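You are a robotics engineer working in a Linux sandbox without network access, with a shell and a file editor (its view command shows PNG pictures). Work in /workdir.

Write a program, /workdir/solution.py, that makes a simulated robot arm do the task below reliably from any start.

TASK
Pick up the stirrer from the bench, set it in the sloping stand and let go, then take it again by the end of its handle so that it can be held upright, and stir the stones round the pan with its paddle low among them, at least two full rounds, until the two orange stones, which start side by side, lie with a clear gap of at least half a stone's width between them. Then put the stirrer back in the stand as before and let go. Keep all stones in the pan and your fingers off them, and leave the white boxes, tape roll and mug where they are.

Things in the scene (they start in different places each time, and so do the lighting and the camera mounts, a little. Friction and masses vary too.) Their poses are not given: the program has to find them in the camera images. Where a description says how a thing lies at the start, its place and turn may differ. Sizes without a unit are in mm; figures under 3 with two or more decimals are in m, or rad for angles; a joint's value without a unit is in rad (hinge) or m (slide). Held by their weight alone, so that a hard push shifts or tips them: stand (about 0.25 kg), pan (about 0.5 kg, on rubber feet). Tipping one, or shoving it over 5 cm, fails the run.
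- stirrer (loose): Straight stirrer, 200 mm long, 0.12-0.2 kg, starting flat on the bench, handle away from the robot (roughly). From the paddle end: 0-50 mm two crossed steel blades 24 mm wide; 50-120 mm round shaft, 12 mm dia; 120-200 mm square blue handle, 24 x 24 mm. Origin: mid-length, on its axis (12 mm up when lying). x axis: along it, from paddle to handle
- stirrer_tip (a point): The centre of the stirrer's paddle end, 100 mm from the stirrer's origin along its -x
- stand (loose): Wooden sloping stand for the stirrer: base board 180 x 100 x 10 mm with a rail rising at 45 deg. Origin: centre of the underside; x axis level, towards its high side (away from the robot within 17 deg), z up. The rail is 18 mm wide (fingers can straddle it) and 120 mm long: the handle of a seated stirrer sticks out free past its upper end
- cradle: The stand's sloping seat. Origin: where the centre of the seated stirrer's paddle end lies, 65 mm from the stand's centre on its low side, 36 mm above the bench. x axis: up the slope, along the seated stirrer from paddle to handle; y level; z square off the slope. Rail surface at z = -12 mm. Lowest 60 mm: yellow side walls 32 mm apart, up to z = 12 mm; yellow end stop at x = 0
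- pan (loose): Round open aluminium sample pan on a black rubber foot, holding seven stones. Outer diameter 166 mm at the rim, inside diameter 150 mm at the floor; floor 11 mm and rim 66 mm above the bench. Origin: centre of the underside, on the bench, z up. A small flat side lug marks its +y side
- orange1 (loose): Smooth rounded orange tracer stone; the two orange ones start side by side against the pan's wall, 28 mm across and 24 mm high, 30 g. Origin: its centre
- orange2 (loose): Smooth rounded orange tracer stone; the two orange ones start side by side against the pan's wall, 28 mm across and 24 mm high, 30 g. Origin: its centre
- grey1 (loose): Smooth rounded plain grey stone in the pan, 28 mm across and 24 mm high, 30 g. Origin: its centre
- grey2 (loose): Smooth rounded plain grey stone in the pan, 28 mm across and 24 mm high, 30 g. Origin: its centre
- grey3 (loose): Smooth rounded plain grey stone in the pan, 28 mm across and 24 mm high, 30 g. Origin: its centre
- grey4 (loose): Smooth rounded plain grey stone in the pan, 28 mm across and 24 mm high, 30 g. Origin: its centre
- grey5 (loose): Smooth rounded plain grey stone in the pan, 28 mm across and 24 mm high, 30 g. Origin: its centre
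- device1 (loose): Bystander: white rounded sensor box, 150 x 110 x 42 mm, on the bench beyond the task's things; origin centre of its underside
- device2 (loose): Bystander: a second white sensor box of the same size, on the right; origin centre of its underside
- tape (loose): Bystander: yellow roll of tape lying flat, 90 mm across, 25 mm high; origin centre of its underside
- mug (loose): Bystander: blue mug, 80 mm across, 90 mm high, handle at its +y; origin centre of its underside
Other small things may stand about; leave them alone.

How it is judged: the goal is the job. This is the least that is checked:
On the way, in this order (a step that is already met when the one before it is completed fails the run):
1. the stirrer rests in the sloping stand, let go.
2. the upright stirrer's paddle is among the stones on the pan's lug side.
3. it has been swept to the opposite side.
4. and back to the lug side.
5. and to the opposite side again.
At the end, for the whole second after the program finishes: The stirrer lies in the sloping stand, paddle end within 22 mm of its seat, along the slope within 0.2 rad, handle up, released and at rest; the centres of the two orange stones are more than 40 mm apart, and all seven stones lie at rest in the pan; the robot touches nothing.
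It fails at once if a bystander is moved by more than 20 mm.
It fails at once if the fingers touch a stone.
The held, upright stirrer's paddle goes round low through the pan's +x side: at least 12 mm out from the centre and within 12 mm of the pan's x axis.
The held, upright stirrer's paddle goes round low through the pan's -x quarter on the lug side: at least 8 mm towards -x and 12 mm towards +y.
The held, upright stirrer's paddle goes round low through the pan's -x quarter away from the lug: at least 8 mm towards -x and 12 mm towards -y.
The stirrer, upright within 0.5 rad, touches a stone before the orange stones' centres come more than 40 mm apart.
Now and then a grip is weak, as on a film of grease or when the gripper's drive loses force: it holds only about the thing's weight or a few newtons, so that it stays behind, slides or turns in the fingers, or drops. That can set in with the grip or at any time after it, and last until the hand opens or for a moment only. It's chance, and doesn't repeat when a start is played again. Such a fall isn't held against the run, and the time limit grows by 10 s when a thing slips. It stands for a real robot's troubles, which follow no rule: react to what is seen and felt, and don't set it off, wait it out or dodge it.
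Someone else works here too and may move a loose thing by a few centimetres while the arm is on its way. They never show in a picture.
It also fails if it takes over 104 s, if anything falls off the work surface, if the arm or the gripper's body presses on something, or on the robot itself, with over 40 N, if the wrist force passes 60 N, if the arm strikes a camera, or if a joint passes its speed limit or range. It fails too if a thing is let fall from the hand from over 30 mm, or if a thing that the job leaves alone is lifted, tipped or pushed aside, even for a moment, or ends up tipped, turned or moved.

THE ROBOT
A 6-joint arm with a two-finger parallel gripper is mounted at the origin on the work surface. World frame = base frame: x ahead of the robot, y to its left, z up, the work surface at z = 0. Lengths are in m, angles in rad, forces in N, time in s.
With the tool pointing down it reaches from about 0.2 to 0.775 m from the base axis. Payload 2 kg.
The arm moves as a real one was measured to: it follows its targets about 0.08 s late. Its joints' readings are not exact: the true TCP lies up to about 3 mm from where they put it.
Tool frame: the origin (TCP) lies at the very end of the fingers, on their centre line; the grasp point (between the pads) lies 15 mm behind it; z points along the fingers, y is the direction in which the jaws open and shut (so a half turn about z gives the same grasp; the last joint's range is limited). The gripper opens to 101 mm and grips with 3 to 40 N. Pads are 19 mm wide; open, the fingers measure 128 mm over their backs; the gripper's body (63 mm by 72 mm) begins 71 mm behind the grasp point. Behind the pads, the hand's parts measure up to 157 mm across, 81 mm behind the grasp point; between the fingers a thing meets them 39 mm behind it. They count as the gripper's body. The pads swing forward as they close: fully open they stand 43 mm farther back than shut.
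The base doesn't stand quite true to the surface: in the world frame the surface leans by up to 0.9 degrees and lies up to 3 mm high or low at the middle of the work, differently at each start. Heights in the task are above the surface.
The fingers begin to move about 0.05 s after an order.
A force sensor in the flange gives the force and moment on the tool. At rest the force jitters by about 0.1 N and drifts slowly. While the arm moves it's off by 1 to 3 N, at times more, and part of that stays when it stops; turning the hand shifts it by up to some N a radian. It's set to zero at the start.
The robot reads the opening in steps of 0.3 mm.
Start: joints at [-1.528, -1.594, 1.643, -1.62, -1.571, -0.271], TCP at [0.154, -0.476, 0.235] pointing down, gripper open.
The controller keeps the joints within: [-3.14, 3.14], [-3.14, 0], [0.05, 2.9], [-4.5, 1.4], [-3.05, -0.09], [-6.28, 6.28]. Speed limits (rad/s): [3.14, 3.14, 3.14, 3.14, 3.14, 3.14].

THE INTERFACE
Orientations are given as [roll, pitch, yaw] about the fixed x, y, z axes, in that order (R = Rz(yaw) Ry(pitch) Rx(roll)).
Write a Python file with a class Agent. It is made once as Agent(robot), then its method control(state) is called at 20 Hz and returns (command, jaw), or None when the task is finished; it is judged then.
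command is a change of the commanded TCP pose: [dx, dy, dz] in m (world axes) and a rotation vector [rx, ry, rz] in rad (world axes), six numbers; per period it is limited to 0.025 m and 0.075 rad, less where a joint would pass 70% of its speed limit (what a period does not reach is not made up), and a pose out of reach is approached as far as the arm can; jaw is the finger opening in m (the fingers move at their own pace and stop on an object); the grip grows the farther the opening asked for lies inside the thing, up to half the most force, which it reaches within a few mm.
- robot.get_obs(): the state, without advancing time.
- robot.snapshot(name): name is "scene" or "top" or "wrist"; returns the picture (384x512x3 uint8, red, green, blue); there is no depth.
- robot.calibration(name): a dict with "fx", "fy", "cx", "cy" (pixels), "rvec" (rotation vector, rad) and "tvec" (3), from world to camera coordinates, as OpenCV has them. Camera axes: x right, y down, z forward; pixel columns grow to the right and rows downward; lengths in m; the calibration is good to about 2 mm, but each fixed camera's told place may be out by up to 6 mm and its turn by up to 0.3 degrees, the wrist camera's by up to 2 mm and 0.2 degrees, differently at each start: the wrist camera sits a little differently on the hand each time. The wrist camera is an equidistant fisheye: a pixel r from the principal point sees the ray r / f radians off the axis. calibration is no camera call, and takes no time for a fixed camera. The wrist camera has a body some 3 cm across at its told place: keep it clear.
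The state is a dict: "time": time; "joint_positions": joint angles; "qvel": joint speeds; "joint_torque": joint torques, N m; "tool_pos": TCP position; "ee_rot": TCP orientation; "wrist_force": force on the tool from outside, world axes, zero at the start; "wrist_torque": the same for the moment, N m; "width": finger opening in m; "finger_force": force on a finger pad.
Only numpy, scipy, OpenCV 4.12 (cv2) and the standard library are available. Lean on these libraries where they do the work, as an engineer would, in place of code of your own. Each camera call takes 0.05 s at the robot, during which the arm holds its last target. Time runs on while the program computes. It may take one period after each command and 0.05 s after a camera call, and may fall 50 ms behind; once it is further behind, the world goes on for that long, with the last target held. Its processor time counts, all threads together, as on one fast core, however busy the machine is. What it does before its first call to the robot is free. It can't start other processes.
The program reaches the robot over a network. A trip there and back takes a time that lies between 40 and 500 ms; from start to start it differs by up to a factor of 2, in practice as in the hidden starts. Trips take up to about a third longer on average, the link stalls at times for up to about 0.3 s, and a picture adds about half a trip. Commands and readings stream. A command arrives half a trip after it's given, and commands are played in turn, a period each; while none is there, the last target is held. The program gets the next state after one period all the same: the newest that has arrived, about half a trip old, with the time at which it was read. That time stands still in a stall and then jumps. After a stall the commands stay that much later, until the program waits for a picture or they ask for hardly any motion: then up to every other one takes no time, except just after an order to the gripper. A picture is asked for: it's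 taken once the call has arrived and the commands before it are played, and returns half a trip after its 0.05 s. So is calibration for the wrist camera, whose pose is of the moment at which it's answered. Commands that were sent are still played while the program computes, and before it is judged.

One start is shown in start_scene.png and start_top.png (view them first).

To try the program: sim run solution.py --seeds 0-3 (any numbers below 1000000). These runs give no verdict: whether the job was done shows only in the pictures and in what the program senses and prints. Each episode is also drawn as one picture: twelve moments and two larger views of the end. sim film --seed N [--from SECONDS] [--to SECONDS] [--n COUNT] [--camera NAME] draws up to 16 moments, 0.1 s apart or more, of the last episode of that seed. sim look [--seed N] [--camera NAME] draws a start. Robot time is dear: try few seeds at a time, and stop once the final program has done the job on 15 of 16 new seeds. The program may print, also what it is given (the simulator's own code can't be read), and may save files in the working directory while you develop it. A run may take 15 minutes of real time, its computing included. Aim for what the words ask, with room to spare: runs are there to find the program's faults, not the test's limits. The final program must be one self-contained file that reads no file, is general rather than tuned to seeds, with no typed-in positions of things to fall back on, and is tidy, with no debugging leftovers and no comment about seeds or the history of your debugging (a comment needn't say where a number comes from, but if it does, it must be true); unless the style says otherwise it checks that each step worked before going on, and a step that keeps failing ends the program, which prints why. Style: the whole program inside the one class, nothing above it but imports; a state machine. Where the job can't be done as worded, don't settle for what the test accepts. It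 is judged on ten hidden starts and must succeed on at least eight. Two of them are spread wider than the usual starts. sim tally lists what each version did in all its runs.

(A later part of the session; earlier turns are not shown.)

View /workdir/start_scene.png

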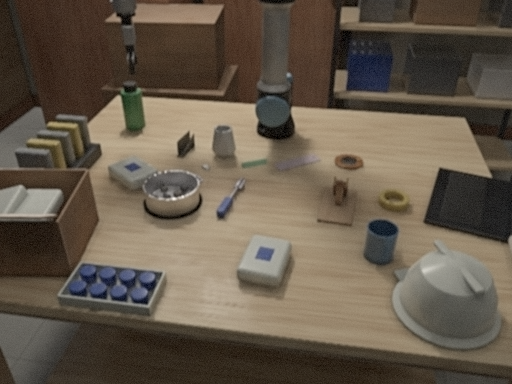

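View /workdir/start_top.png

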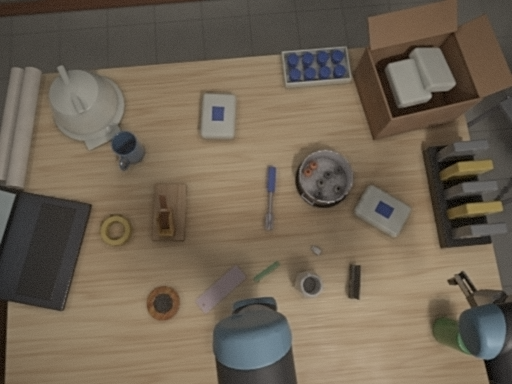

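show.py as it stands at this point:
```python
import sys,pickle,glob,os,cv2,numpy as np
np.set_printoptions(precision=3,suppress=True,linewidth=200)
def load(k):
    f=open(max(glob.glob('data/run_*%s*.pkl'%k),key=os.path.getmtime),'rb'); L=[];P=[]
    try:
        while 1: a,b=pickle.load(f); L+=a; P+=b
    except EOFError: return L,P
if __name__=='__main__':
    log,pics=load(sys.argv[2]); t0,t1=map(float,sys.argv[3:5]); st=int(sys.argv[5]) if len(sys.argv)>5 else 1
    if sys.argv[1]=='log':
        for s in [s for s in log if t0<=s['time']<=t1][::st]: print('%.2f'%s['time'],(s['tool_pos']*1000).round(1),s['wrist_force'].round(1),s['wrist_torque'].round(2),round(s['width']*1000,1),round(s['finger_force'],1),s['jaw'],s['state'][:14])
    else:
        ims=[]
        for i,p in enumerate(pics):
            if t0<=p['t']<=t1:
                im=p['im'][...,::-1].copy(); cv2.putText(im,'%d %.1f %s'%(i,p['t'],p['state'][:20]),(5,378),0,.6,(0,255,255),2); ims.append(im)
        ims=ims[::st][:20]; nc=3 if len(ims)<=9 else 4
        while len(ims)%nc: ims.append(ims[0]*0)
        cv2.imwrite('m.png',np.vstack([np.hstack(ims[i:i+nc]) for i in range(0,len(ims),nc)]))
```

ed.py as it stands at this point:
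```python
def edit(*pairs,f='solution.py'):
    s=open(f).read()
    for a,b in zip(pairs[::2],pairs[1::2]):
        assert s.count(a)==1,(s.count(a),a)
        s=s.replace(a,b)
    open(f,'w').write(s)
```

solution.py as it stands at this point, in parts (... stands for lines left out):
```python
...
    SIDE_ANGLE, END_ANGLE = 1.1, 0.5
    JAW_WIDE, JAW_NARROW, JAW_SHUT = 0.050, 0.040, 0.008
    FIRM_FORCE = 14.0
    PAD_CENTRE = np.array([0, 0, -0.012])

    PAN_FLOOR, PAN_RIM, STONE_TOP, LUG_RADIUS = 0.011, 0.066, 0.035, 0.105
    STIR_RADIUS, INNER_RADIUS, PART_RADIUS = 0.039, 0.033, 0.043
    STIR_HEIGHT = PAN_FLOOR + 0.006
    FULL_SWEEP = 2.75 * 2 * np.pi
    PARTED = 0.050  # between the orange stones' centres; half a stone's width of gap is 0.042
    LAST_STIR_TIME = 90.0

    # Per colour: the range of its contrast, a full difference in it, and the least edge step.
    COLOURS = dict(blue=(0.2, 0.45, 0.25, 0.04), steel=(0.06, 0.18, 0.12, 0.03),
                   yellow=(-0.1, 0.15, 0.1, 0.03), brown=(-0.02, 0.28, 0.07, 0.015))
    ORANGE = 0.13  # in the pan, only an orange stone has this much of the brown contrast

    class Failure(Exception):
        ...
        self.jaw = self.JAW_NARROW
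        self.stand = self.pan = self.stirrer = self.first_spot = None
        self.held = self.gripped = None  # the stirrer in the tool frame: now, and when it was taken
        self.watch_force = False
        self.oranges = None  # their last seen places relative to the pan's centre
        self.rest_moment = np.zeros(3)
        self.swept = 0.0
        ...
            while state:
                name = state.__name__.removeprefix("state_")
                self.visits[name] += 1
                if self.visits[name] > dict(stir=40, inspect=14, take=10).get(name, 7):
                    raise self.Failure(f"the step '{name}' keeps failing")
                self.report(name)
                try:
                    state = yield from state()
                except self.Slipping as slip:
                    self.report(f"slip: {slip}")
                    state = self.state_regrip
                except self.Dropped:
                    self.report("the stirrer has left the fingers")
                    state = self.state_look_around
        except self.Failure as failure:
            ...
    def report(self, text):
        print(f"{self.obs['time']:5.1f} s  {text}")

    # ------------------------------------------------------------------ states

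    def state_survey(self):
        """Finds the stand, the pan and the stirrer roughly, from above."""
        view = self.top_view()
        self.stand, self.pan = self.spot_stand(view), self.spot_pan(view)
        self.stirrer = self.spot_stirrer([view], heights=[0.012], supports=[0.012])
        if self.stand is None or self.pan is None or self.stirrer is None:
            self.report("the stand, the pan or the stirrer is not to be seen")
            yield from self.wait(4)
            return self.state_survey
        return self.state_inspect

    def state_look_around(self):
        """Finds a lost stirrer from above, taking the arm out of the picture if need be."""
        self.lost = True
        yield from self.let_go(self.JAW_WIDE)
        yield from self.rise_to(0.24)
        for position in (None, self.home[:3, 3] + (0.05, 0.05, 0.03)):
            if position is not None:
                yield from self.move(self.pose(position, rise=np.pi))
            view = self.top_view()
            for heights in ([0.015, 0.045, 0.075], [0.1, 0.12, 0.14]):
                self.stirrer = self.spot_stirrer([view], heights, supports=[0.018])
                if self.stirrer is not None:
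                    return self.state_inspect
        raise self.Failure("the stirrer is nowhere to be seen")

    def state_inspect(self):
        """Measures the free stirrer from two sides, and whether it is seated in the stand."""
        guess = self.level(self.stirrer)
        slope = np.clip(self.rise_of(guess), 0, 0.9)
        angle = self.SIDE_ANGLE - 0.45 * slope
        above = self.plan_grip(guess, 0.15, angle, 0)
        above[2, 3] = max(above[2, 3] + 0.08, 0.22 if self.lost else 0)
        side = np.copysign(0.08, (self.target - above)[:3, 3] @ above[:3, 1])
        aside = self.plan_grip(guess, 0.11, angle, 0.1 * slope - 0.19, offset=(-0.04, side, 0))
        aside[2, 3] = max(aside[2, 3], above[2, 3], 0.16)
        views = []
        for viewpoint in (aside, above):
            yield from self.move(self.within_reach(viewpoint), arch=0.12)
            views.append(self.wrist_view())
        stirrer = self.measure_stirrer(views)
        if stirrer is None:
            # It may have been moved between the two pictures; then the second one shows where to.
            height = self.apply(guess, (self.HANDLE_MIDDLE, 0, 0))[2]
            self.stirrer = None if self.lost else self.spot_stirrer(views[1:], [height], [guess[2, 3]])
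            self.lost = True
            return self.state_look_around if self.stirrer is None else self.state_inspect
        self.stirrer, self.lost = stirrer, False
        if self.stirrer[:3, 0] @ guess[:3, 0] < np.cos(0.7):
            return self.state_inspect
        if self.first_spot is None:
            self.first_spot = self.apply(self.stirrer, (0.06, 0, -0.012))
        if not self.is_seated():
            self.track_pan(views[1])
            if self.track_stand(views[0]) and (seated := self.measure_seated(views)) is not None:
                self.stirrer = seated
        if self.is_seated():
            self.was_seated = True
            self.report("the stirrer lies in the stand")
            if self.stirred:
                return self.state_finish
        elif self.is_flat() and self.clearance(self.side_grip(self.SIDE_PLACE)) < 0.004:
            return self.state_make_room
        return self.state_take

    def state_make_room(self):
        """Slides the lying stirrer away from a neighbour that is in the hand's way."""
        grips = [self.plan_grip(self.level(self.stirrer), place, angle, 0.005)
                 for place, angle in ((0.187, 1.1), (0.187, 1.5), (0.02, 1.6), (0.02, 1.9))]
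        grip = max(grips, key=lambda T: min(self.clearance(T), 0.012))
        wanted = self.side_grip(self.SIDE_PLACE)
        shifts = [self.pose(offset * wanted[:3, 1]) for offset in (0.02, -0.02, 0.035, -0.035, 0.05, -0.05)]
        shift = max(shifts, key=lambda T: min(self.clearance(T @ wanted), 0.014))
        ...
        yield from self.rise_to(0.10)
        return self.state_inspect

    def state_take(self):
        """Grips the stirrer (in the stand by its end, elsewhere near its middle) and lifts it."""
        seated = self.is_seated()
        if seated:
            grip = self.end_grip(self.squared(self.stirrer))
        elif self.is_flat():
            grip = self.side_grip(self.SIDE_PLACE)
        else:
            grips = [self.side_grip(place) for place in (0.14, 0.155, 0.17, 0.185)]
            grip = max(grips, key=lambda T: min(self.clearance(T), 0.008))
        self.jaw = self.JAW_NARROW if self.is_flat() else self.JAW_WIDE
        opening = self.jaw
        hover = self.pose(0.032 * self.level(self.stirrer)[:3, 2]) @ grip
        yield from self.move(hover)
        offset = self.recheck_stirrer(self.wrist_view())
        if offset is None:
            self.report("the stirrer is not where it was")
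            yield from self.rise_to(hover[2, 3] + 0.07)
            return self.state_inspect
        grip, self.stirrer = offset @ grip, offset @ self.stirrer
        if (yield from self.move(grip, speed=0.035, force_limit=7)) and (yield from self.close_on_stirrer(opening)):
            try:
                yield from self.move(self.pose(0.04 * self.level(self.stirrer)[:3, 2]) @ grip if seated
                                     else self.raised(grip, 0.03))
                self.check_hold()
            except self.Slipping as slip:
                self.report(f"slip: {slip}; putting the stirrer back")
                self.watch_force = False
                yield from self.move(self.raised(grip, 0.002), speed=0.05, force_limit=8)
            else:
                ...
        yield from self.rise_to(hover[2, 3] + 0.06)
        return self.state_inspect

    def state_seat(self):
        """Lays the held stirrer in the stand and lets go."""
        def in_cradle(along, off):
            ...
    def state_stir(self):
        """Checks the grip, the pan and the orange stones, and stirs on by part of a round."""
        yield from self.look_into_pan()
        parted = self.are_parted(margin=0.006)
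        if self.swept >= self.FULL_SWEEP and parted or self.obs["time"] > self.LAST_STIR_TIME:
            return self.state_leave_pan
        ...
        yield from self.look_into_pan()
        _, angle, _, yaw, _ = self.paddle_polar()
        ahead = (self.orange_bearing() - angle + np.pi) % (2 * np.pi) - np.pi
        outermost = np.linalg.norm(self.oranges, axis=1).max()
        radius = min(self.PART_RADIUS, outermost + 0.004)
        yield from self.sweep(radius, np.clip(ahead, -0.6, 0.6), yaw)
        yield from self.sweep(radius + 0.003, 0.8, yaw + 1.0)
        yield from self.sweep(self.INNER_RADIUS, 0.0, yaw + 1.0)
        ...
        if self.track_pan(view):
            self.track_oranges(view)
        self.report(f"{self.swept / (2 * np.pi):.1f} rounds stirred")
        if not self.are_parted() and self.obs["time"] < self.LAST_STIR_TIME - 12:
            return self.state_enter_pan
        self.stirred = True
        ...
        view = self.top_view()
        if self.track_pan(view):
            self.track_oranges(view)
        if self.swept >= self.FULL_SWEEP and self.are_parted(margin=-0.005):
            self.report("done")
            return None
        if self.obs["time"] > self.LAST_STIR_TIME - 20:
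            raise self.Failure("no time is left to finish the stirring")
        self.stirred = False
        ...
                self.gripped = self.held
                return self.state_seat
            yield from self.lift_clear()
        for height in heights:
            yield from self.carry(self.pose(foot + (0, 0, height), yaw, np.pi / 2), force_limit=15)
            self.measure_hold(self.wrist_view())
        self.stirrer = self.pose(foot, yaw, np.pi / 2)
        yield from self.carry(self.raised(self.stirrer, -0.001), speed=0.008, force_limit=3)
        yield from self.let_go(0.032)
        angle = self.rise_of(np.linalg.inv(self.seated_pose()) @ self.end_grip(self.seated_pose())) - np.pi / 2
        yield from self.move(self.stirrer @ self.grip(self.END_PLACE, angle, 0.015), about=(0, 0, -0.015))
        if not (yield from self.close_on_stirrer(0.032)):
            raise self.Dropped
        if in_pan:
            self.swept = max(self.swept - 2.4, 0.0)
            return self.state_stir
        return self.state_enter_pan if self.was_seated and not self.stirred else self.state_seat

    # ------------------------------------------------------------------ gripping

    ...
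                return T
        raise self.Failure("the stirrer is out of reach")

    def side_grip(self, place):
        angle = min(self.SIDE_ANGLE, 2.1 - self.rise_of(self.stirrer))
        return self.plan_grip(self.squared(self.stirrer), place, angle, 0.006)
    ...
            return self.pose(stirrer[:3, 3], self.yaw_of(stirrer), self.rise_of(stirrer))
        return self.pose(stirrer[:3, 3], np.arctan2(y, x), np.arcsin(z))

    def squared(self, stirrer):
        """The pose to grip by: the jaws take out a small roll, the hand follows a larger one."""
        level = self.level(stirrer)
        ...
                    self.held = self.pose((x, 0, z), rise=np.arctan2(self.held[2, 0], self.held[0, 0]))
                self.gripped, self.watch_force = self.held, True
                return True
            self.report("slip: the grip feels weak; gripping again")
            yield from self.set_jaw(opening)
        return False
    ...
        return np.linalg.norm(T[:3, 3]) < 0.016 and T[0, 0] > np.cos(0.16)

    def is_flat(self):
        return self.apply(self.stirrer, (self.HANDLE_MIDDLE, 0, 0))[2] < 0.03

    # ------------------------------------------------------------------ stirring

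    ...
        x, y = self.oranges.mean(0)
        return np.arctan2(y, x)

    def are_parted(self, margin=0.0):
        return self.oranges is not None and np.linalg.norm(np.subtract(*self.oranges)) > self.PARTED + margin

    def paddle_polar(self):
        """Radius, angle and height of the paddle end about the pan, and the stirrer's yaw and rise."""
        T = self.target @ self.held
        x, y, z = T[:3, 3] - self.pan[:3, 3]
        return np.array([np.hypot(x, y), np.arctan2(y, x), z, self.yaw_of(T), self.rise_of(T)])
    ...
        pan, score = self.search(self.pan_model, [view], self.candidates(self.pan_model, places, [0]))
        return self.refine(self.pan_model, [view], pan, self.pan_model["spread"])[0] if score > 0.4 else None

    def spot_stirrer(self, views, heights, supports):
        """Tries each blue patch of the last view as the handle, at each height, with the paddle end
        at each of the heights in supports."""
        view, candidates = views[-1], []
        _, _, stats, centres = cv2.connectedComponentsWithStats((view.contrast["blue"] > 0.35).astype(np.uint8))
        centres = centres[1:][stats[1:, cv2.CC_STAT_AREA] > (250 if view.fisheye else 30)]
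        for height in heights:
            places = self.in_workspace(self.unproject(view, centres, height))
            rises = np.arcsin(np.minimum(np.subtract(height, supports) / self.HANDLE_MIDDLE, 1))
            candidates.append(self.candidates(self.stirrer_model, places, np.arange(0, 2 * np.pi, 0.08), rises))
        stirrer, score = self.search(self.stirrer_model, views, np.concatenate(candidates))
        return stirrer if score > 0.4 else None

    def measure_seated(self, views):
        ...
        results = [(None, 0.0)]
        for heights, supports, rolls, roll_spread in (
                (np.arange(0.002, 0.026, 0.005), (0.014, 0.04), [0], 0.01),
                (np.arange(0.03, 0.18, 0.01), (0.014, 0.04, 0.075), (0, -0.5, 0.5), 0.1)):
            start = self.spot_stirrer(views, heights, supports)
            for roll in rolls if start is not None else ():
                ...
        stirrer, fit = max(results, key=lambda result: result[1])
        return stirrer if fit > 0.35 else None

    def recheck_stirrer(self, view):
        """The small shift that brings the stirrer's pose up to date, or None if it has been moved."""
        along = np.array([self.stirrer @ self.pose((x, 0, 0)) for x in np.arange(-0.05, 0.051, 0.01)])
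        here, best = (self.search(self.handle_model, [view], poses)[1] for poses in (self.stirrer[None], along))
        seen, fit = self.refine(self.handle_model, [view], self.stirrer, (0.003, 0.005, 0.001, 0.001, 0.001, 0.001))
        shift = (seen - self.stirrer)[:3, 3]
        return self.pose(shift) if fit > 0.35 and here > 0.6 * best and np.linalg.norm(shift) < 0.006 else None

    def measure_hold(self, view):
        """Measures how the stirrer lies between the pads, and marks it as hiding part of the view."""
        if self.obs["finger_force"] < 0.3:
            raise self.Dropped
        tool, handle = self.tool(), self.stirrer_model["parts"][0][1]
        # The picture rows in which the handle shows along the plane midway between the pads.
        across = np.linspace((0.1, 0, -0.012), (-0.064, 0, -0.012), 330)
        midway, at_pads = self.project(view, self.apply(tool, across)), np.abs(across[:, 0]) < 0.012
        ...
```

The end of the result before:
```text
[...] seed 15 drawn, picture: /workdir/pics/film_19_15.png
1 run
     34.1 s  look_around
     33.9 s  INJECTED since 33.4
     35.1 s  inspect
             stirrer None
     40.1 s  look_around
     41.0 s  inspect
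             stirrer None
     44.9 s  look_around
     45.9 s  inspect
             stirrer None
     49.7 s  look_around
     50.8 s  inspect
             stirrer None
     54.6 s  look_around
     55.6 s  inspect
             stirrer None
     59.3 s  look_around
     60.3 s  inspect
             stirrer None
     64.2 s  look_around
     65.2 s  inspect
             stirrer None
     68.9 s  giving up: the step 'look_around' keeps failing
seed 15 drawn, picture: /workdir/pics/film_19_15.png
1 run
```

```bash
cd /workdir; grep -A24 921761756 all.txt; python3 show.py pic 921761756 0 23.5; mv m.png m1.png; python3 show.py pic 1063139109 37 62; mv m.png m2.png;  python3 show.py pic 1247753806 34 46
```

View /workdir/m1.png

View /workdir/m2.png

View /workdir/m.png

```text
    data/run_921761756.pkl
      0.0 s  survey
      0.0 s  inspect
             stirrer None
      5.4 s  inspect
             stirrer None
     12.2 s  look_around
     13.2 s  inspect
             stirrer None
     17.1 s  look_around
     18.1 s  inspect
             stirrer [424.8, -73.4, 14.8] yaw -24.4 rise -1.6 [0.86, 0.75, 0.78]
              in cradle [46.3, -298.8, -76.4] yaw -11.3 rise -45.5 roll 0.00
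             pan [468.6, -244.9, -0.2] yaw -0.0 rise 0.0 [0.99, 0.99]
             stand None
     23.0 s  make_room
     28.7 s  inspect
             stirrer [439.2, -41.7, 14.1] yaw -24.3 rise 0.2 [0.81, 0.76, 0.74]
              in cradle [52.6, -265.3, -83.5] yaw -10.0 rise -43.9 roll -0.03
             pan [468.3, -245.8, -0.2] yaw -0.0 rise 0.0 [0.96, 0.96]
             stand None
     31.2 s  take
             held [116.3, 0.8, 53.7] yaw -0.0 rise 207.1 [0.65, 0.66] [133.5, -0.8, 5.5] 18.5
     35.1 s  seat
     36.5 s  slip: the grip has lost force
```

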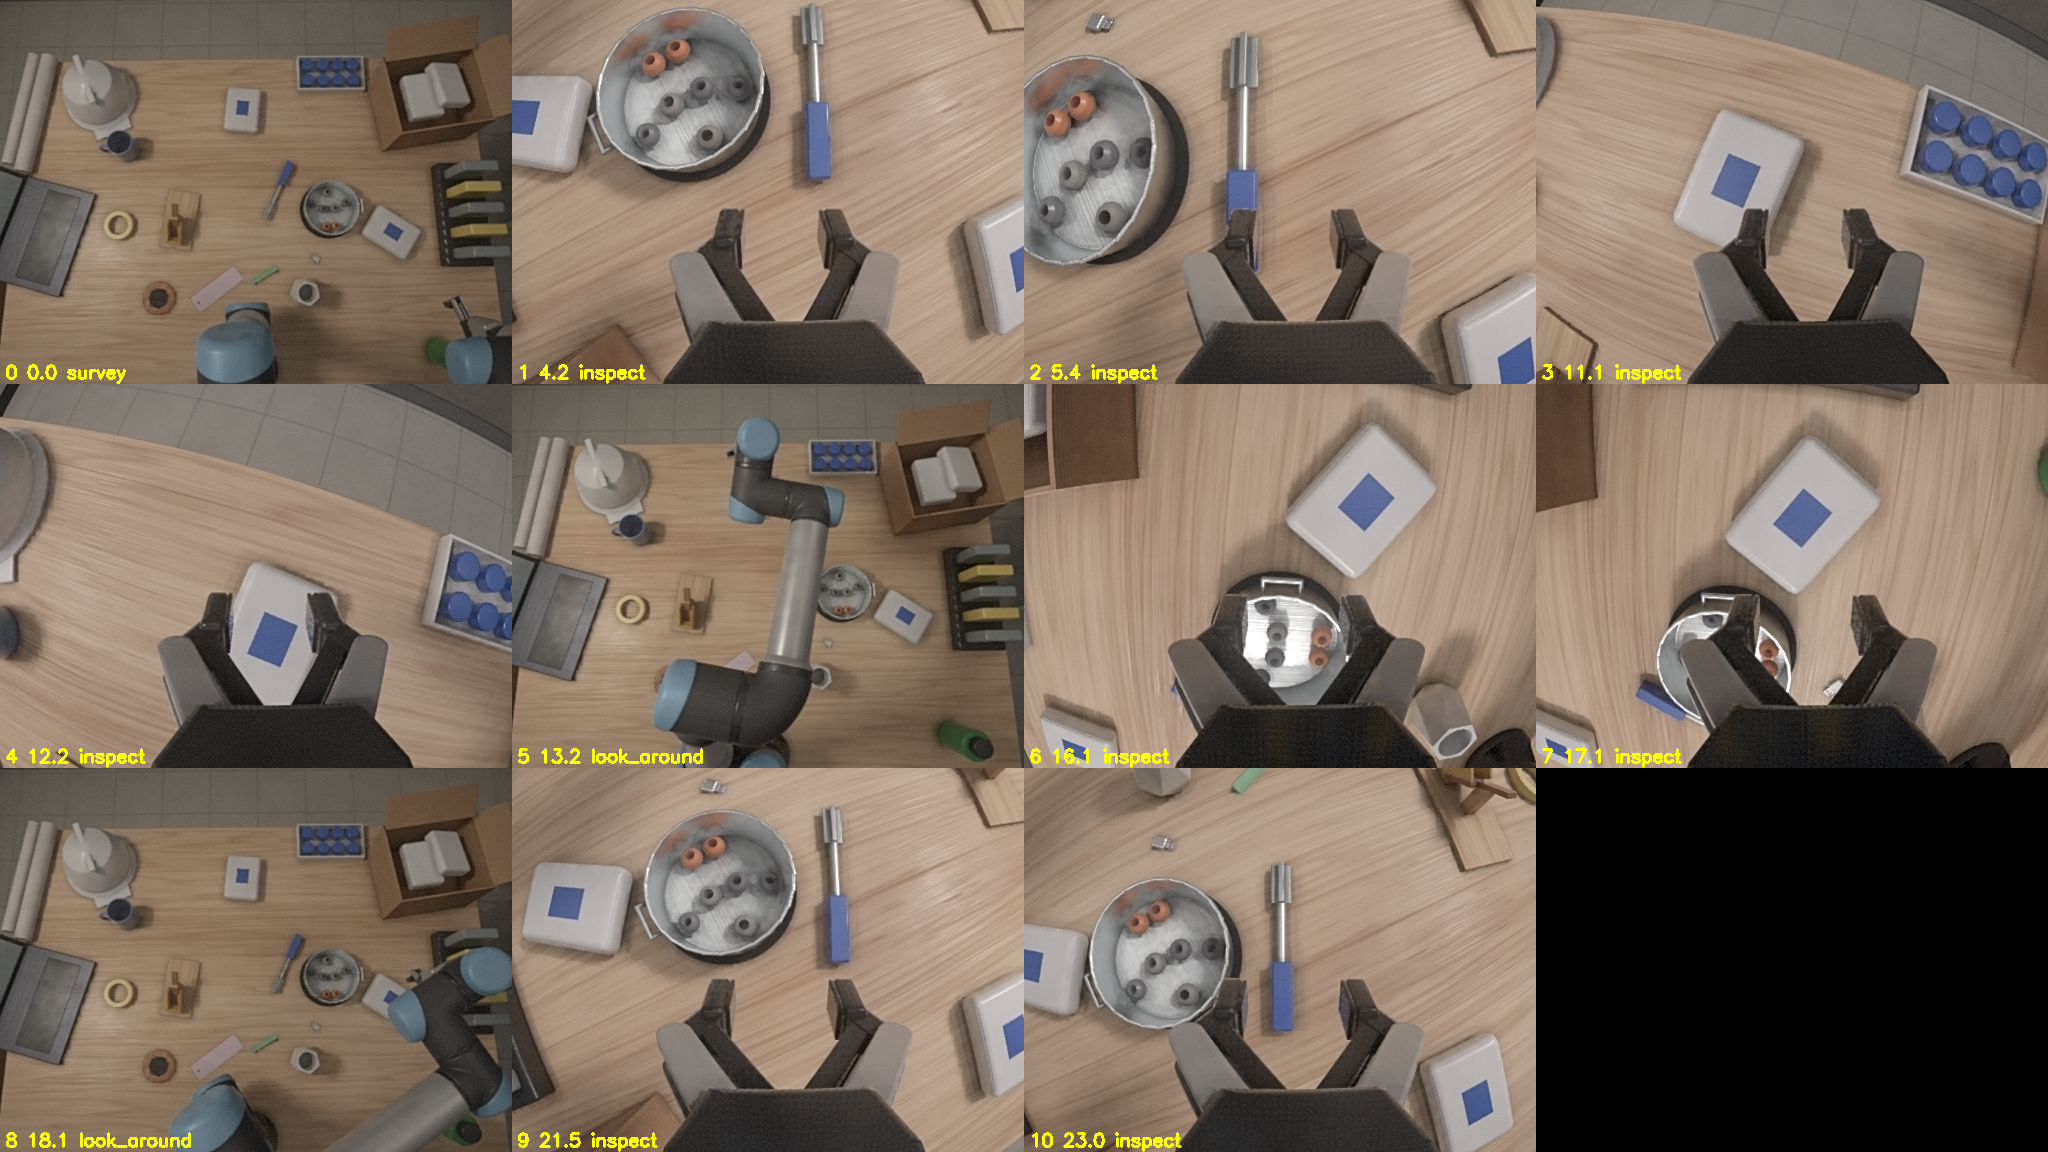

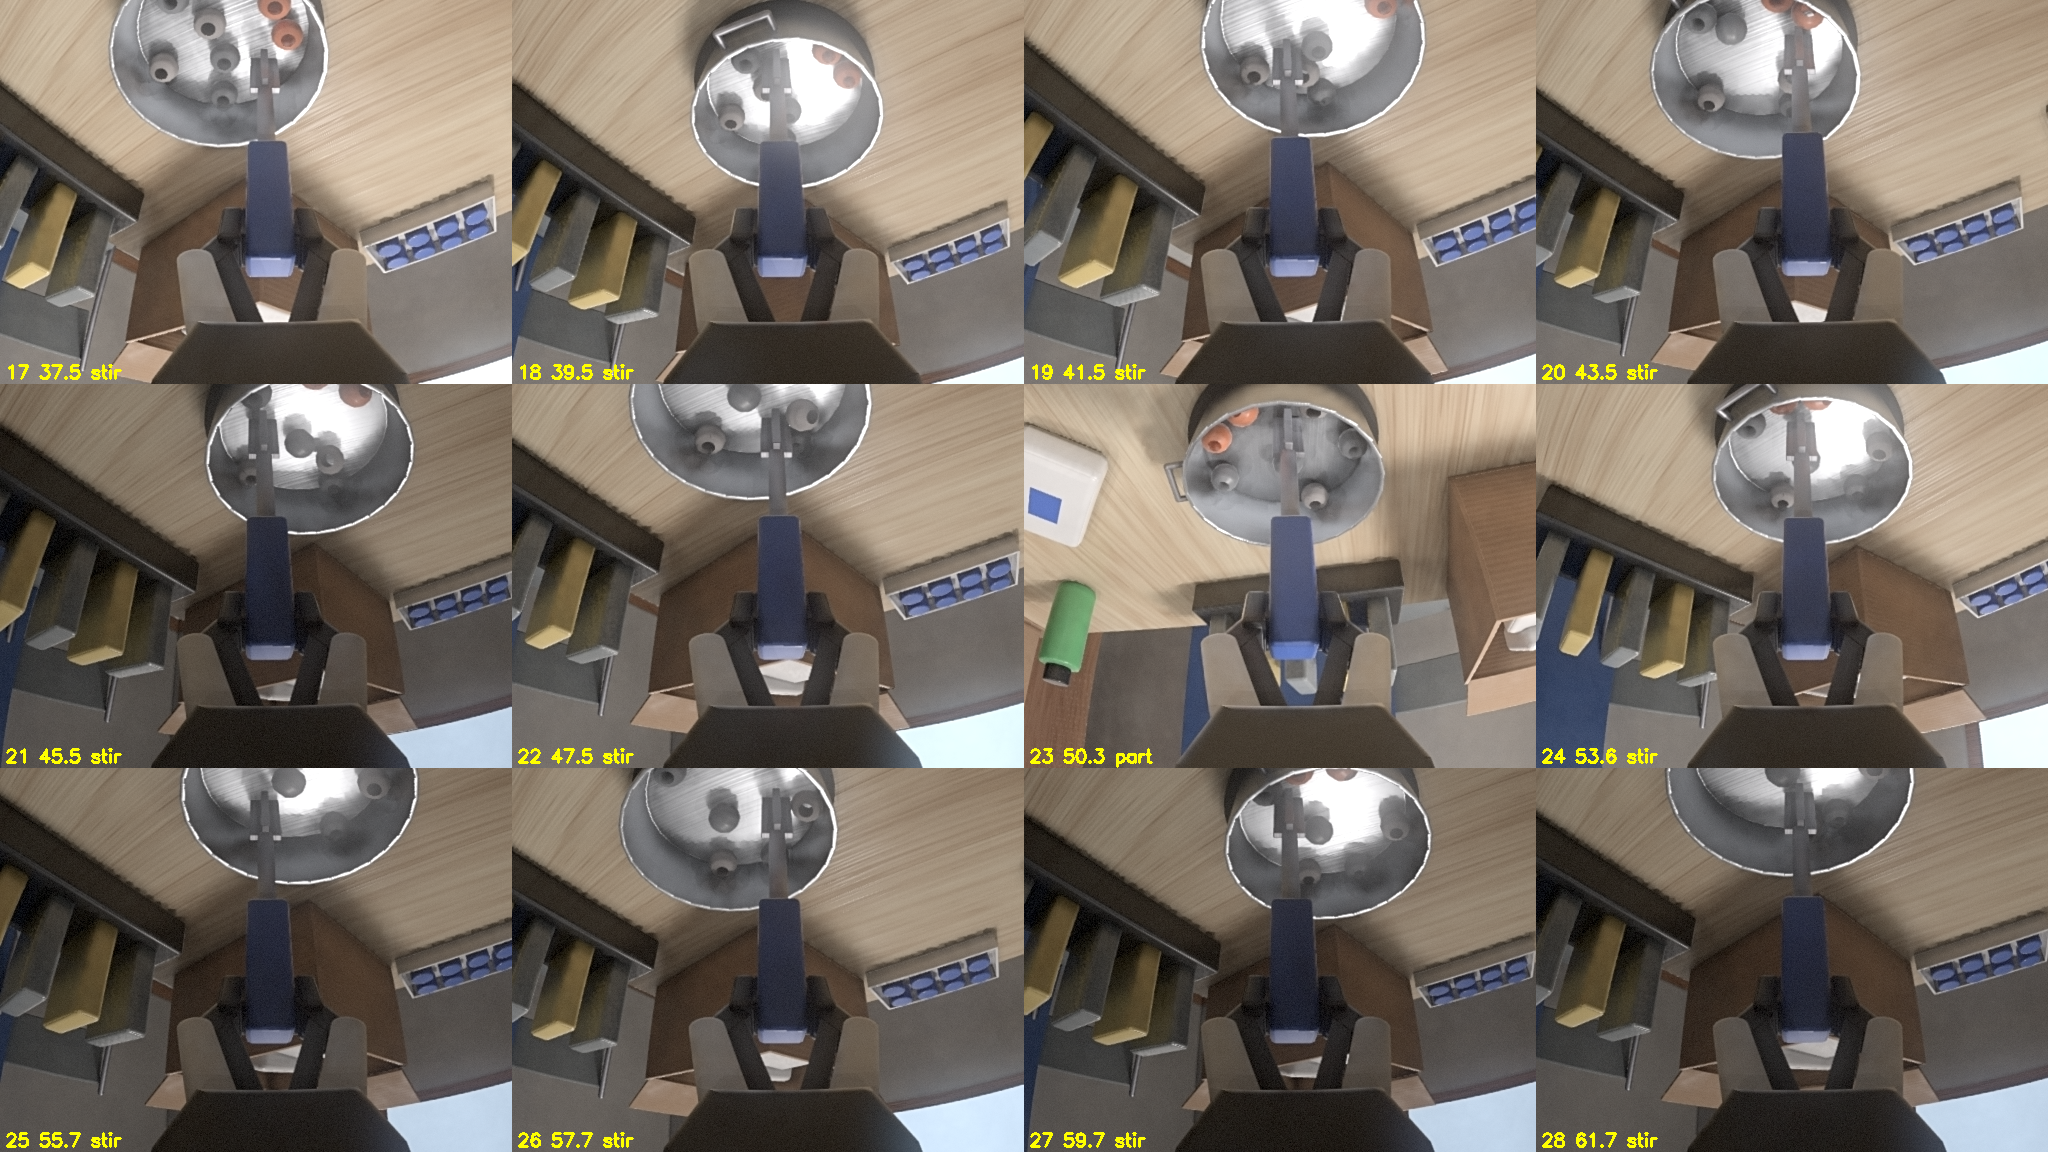

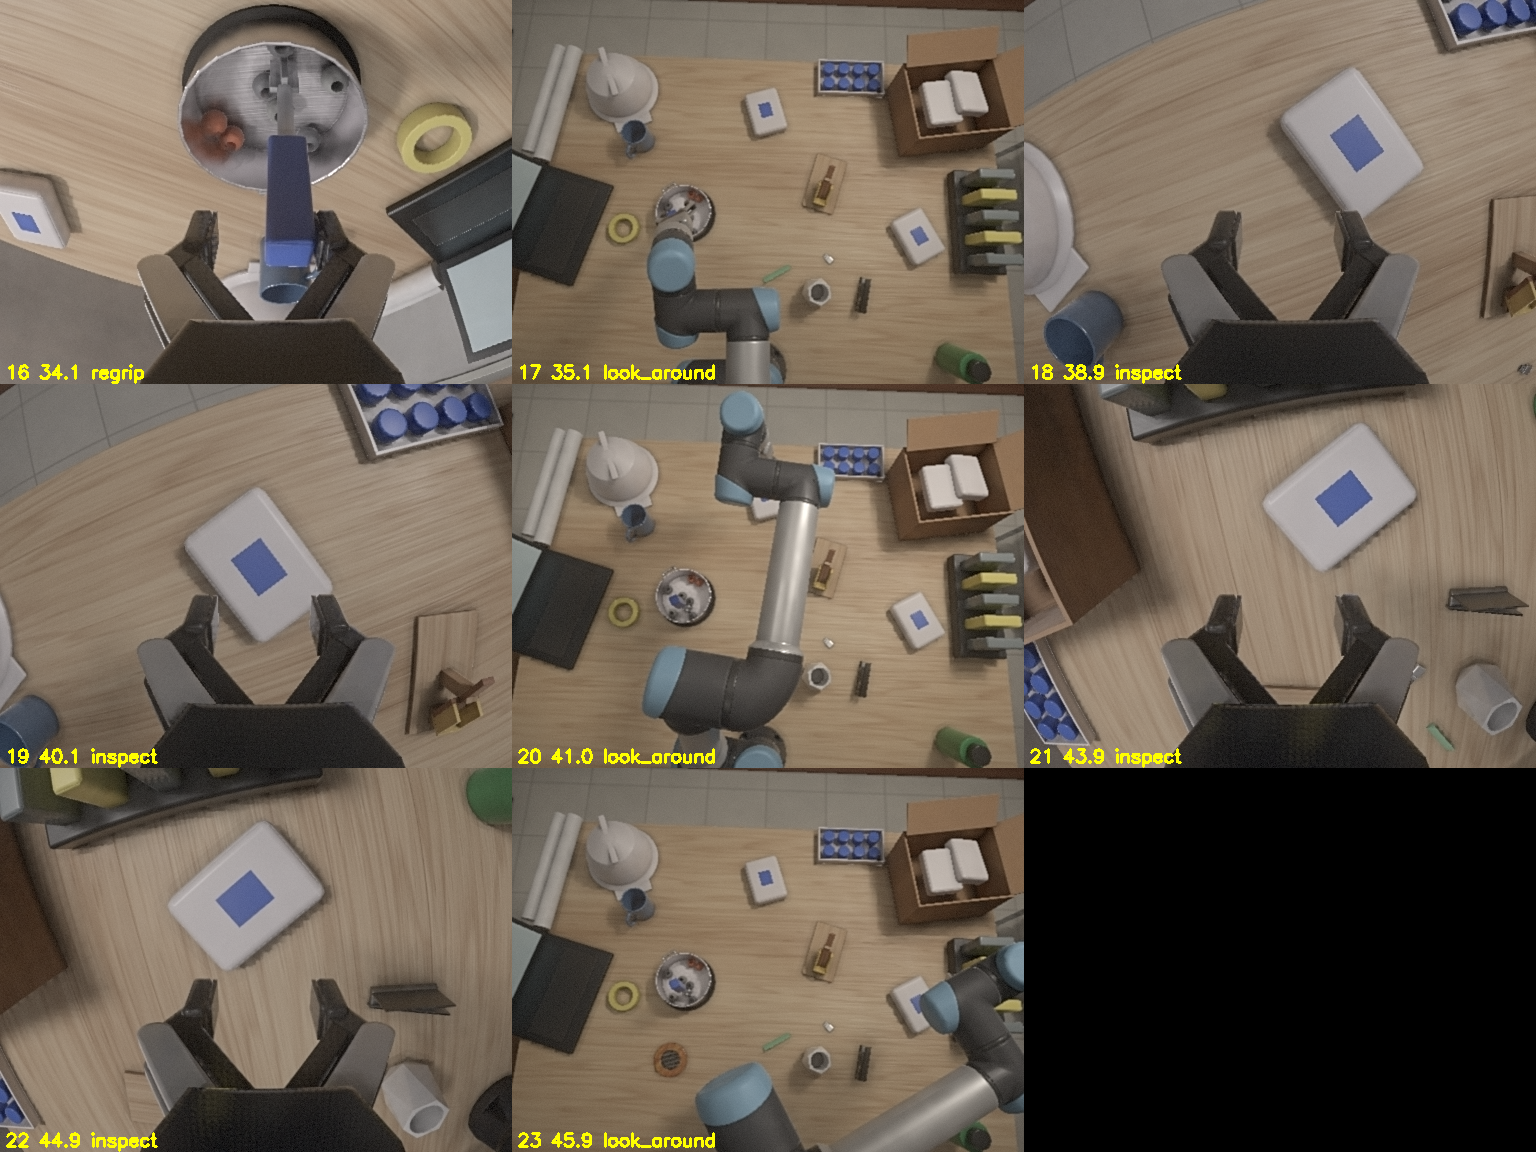

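```bash
cd /workdir; python3 - <<'E'
from ed import edit
s=open('solution.py').read()
def between(a,b): i=s.index(a); return s[i:s.index(b,i)]
edit(
between('    def state_survey','    def state_make_room'),'''    def state_survey(self):
        """Finds the stand, the pan and the stirrer roughly, from above."""
        view = self.top_view()
        self.stand, self.pan = self.spot_stand(view), self.spot_pan(view)
        self.stirrer = self.spot_stirrer([view], heights=[0.012], supports=[0.012])
        if self.stand is None or self.pan is None or self.stirrer is None:
            self.report("the stand, the pan or the stirrer is not to be seen")
            yield from self.wait(4)
            return self.state_survey
        patches = self.unproject(view, self.blue_patches(view), self.LABEL_HEIGHT)
        self.decoys = patches[np.linalg.norm(patches - self.handle_middle(), axis=1) > 0.06]
        return self.state_inspect

    def state_look_around(self):
        """Finds a lost stirrer: still standing below the hand, or else from above, with the arm
        out of the picture if need be."""
        self.lost = True
        yield from self.let_go(self.JAW_WIDE)
        yield from self.rise_to(0.26)
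        yield from self.settle()
        self.stirrer = self.spot_stirrer([self.wrist_view()], heights=[0.16, 0.172], supports=[0.0], least=0.6)
        if self.stirrer is not None:
            return self.state_inspect
        for parked in (False, True):
            if parked:
                yield from self.move(self.pose(self.home[:3, 3] + (0.05, 0.05, 0.03), rise=np.pi))
            view = self.top_view()
            for heights in ([0.015, 0.045, 0.075], [0.1, 0.12, 0.14, 0.16]):
                self.stirrer = self.spot_stirrer([view], heights, supports=[0.018], least=0.25 if parked else 0.45)
                if self.stirrer is not None:
                    return self.state_inspect
        raise self.Failure("the stirrer is nowhere to be seen")

    def state_inspect(self):
        """Measures the free stirrer from two sides, and whether it is seated in the stand."""
        guess = self.level(self.stirrer)
        slope = np.clip(self.rise_of(guess), 0, 0.9)
        near_side = np.copysign(1, (self.target - guess)[:3, 3] @ guess[:3, 1])
        self.views = []
        for side in (0.075 * near_side, -0.015 * near_side):
            viewpoint = self.plan_grip(guess, 0.11, self.SIDE_ANGLE - 0.45 * slope, 0.08 * slope - 0.18,
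                                       offset=(-0.04, side, 0))
            viewpoint[2, 3] = max(viewpoint[2, 3], self.handle_middle()[2] + 0.07, 0.24 if self.lost else 0.15)
            yield from self.move(self.within_reach(viewpoint), arch=0.12)
            self.views.append(self.wrist_view())
        stirrer = self.measure_stirrer(self.views)
        if stirrer is None:
            # It may have been moved between the two pictures; then the second one shows where to.
            self.stirrer = self.spot_stirrer(self.views[1:], [self.handle_middle()[2]], [guess[2, 3]], least=0.5)
            if self.lost or self.stirrer is None:
                return self.state_look_around
            self.lost = True
            return self.state_inspect
        self.stirrer, self.lost = stirrer, False
        if np.linalg.norm(self.turn_between(guess, self.level(stirrer))) > 0.9:
            return self.state_inspect
        if self.first_spot is None:
            self.first_spot = self.apply(stirrer, (0.06, 0, -0.012))
        if not self.is_seated():
            self.track_pan(self.views[1])
            if self.track_stand(self.views[0]) and (seated := self.measure_seated(self.views)) is not None:
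                self.stirrer = seated
        if self.is_seated():
            self.was_seated = True
            self.report("the stirrer lies in the stand")
            return self.state_finish if self.stirred else self.state_take
        if self.is_flat() and self.clearance(self.choose_grip()) < 0.004:
            return self.state_make_room
        return self.state_take

''',
'wanted = self.side_grip(self.SIDE_PLACE)','wanted = self.choose_grip()',
between('    def state_take','    def state_seat'),'''    def state_take(self):
        """Grips the stirrer, lifts it a little and checks that it came along."""
        seated = self.is_seated()
        opening = self.jaw = self.JAW_NARROW if self.is_flat() else self.JAW_WIDE
        off = self.level(self.stirrer)[:3, 2]
        hover = self.pose(0.032 * off) @ self.choose_grip()
        yield from self.move(hover)
        if not self.recheck_stirrer(self.wrist_view()):
            self.report("the stirrer is not where it was")
            yield from self.rise_to(hover[2, 3] + 0.06)
            return self.state_inspect
        grip = self.choose_grip()
        if (yield from self.move(grip, speed=0.035, force_limit=7)) and (yield from self.close_on_stirrer(opening)):
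            try:
                yield from self.move(self.pose(0.04 * off if seated else (0, 0, 0.03)) @ grip)
                self.check_hold()
                return self.state_with_end_grip() if seated or self.is_standing() else self.state_seat
            except self.Slipping as slip:
                self.note_slip(f"{slip}; putting the stirrer back")
                yield from self.move(self.raised(grip, 0.002), speed=0.05, force_limit=8)
        yield from self.let_go(opening)
        yield from self.move(hover, settle=False)
        yield from self.rise_to(hover[2, 3] + 0.06)
        return self.state_inspect

'''.replace('state_with_end_grip','after_end_grip'),
'''        return self.state_enter_pan if self.was_seated and not self.stirred else self.state_seat
''','''        return self.after_end_grip()

    def after_end_grip(self):
        return self.state_enter_pan if self.was_seated and not self.stirred else self.state_seat
''',
between('        angle = self.rise_of(np.linalg.inv(self.seated_pose())','        if not (yield from self.close_on_stirrer(0.032'),'''        yield from self.move(self.end_grip(self.stirrer), about=self.PAD_CENTRE)
''',
between('    def side_grip','    def squared'),'''    def choose_grip(self):
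        """By the handle's end in the stand or standing; elsewhere as near the middle as there is room."""
        stirrer = self.squared(self.stirrer)
        if self.is_seated() or self.is_standing():
            return self.end_grip(stirrer)
        angle = min(self.SIDE_ANGLE, 2.1 - self.rise_of(self.level(stirrer)))
        places = [self.SIDE_PLACE] if self.is_flat() else (0.14, 0.155, 0.17, 0.185)
        grips = [self.plan_grip(stirrer, place, angle, 0.006) for place in places]
        return max(grips, key=lambda T: min(self.clearance(T), 0.008))

    def end_grip(self, stirrer):
        """The grip by the handle's end, as nearly along it as the arm can reach at the stand."""
        seated = self.seated_pose()
        return stirrer @ np.linalg.inv(seated) @ self.plan_grip(seated, self.END_PLACE, self.END_ANGLE, 0.015)

    def level(self, stirrer):
        """The stirrer's pose without roll about its axis; standing, with its z face towards the robot."""
        x, y, z = stirrer[:3, 0]
        if z < self.STANDING:
            return self.pose(stirrer[:3, 3], np.arctan2(y, x), np.arcsin(z))
        T = min((self.rolled(stirrer, k * np.pi / 2) for k in range(4)), key=lambda T: T[:2, 2] @ T[:2, 3])
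        return self.pose(T[:3, 3], self.yaw_of(T), self.rise_of(T))

''',
'''        return self.apply(self.stirrer, (self.HANDLE_MIDDLE, 0, 0))[2] < 0.03
''','''        return self.handle_middle()[2] < 0.03

    def is_standing(self):
        return self.stirrer[2, 0] >= self.STANDING

    def handle_middle(self):
        return self.apply(self.stirrer, (self.HANDLE_MIDDLE, 0, 0))
''',
'''    PAD_CENTRE = np.array([0, 0, -0.012])
''','''    PAD_CENTRE = np.array([0, 0, -0.012])
    STANDING = 0.97  # least upward share of a standing stirrer's axis
    LABEL_HEIGHT = 0.042  # of the blue labels on the white boxes
''',
between('    def spot_stirrer','        for height in heights:\n            places'),'''    def blue_patches(self, view):
        """Centres of the picture's blue patches, less those known not to be the handle."""
        _, _, stats, centres = cv2.connectedComponentsWithStats((view.contrast["blue"] > 0.33).astype(np.uint8))
        centres = centres[1:][stats[1:, cv2.CC_STAT_AREA] > (250 if view.fisheye else 30)]
        distances = np.linalg.norm(self.unproject(view, centres, self.LABEL_HEIGHT)[:, None] - self.decoys, axis=2)
        return centres[(distances > 0.03).all(1)]

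    def spot_stirrer(self, views, heights, supports, least=0.35):
        """Tries each blue patch of the last view as the handle, at each of the heights, with the
        paddle end at each of the heights in supports. None if nothing scores the least."""
        view, candidates = views[-1], []
        centres = self.blue_patches(view)
''',
'return stirrer if score > 0.4 else None','return stirrer if score > least else None',
'np.arange(0.03, 0.18, 0.01)','np.arange(0.035, 0.18, 0.01)',
between('    def recheck_stirrer','    def measure_hold'),'''    def recheck_stirrer(self, view):
        """Improves the stirrer's pose by a close-up; False if it has been moved since it was measured."""
        in_plane = (0.003, 0.005, 0.001, 0.001, 0.001, 0.001)
        along = np.array([self.stirrer @ self.pose((x, 0, 0)) for x in np.arange(-0.05, 0.051, 0.01)])
        here, best = (self.search(self.handle_model, [view], poses)[1] for poses in (self.stirrer[None], along))
        seen, fit = self.refine(self.handle_model, [view], self.stirrer, in_plane)
        if fit < 0.35 or here < 0.6 * best or np.linalg.norm((seen - self.stirrer)[:3, 3]) > 0.007:
            return False
        seen, _ = self.refine(self.handle_model, [*self.views, view], self.stirrer,
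                              (0.003, 0.003, 0.003, 0.001, 0.001, 0.001), reaches=(5, 3))
        self.stirrer, _ = self.refine(self.handle_model, [view], seen, in_plane, reaches=(4, 3))
        return True

''',
'''        self.watch_force = False
        self.oranges = None''','''        self.views = []  # the pictures in which the free stirrer was measured
        self.decoys = np.zeros((0, 3))  # places of blue things other than the handle
        self.watch_force = False
        self.time_limit = 104.0
        self.oranges = None''',
'''                    self.report(f"slip: {slip}")
''','''                    self.note_slip(slip)
''',
'self.report("the stirrer has left the fingers")','self.note_slip("the stirrer has left the fingers")',
'self.report("slip: the grip feels weak; gripping again")','self.report("the grip feels weak; gripping again")',
'''    # ------------------------------------------------------------------ states
''','''    def note_slip(self, what):
        self.report(f"slip: {what}")
        self.watch_force, self.time_limit = False, 114.0

    def time_left(self):
        return self.time_limit - self.obs["time"]

    # ------------------------------------------------------------------ states
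''',
'    LAST_STIR_TIME = 90.0\n','',
'self.obs["time"] < self.LAST_STIR_TIME - 12','self.time_left() > 24',
'self.obs["time"] > self.LAST_STIR_TIME - 20','self.time_left() < 32',
'self.are_parted(margin=-0.005)','self.are_parted()',
'if not self.are_parted() and self.time_left()','if not self.are_parted(margin=0.004) and self.time_left()',
'PARTED = 0.050','PARTED = 0.045',
between('    def are_parted','    def paddle_polar'),'''    def are_parted(self, margin=0.0):
        """Whether the orange stones are seen to be apart, by a further margin while there is time."""
        least = self.PARTED + (margin if self.time_left() > 36 else 0.0)
        return self.oranges is not None and np.linalg.norm(np.subtract(*self.oranges)) > least

''',
between('        parted = self.are_parted(margin=0.006)','        outermost ='),'''        parted = self.are_parted(margin=0.011)
        if self.swept >= self.FULL_SWEEP and (parted or self.oranges is None) or self.time_left() < 17:
            return self.state_leave_pan
        angle = self.paddle_polar()[1]
        # One of the stops in each round is on the robot's side, from where the whole pan shows.
        stride = (self.pan_bearing() + np.pi - angle - 1.0) % (2 * np.pi / 3) + 1.0
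        if parted or self.oranges is None or self.swept < self.FULL_SWEEP - 2 * np.pi:
            yield from self.sweep(self.STIR_RADIUS, stride, self.pan_bearing())
            return self.state_stir
        ahead = (self.orange_bearing() - angle + 0.9) % (2 * np.pi) - 0.9
        if ahead > stride + 0.7:
            yield from self.sweep(self.INNER_RADIUS, stride, self.pan_bearing())
            return self.state_stir
        # Arrive with a blade pointing at the gap, and with the hand's turn centred on its usual heading.
        blade = self.orange_bearing() + 0.5 - self.pan_bearing()
        yaw = self.pan_bearing() + (blade + np.pi / 4) % (np.pi / 2) - np.pi / 4 - 0.5
        yield from self.sweep(self.INNER_RADIUS, ahead, yaw)
        return self.state_part

    def state_part(self):
        """Puts one blade between the orange stones and carries the leading one on round the wall."""
        yield from self.look_into_pan()
        _, angle, _, yaw, _ = self.paddle_polar()
        ahead = (self.orange_bearing() - angle + np.pi) % (2 * np.pi) - np.pi
        if abs(ahead) > 0.3:
            return self.state_stir
''','np.clip(ahead, -0.6, 0.6)','ahead',
'dict(stir=40, inspect=14, take=10)','dict(stir=40, inspect=14, part=12, take=10)',
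'ORANGE = 0.13','ORANGE = 0.05',
)
from show import *
from solution import Agent
A=Agent(None)
for k in ('1063139109','196478561','1247753806','196439301'):
    log,pics=load(k)
    for th in (.13,.05,.02):
      A.ORANGE=th; R=[]
      for p,n in zip(pics,pics[1:]+pics[-1:]):
        if p['state'] in('stir','part','enter_pan','leave_pan','finish'):
            v=A.make_view(p['im'],p['cal'],p['cam'],p['fish']); A.pan=n['pan']; A.report=lambda t:0; A.oranges=None
            if p['fish']: A.hide_stirrer(v,p['tool']@n['held'])
            else: R.append(A.track_pan(v))
            A.track_oranges(v); R.append(0 if A.oranges is None else round(1e3*np.linalg.norm(np.subtract(*A.oranges))))
      print(th,R)
E
```

```text
0.13 [28, 26, 0, 0, 0, 0, 0, 33, 0, 0, 0, 0, 0, 0, 0, 0, 0, 0, 0, 0, 0, 0, 0, 0, 0, 0, 37, 34, 0, 82]
0.05 [29, 26, 0, 0, 24, 0, 0, 33, 26, 0, 0, 0, 0, 30, 0, 0, 0, 0, 0, 0, 0, 0, 0, 0, 0, 0, 37, 34, 0, 82]
0.02 [29, 25, 0, 0, 23, 0, 0, 32, 26, 0, 0, 0, 0, 31, 0, 0, 0, 0, 0, 0, 0, 0, 0, 0, 0, 0, 36, 34, 0, 82]
0.13 [28, 28, 37, 0, 32, 0, 0, 31, 52, 0, 53, 51, 85, 88, True, 0]
0.05 [28, 28, 36, 0, 32, 34, 0, 33, 53, 0, 54, 53, 85, 88, True, 86]
0.02 [29, 27, 37, 0, 32, 35, 0, 33, 53, 0, 53, 53, 85, 89, True, 88]
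0.13 [29, 29, 27, 26]
0.05 [29, 31, 27, 27]
0.02 [30, 32, 28, 28]
0.13 [27, 24, 39, 40, 48, 39, 0, 44, 86, 86, 80, True, 82]
0.05 [29, 25, 39, 39, 48, 39, 0, 44, 86, 86, 81, True, 82]
0.02 [30, 26, 39, 39, 49, 0, 0, 44, 84, 86, 80, True, 83]
```

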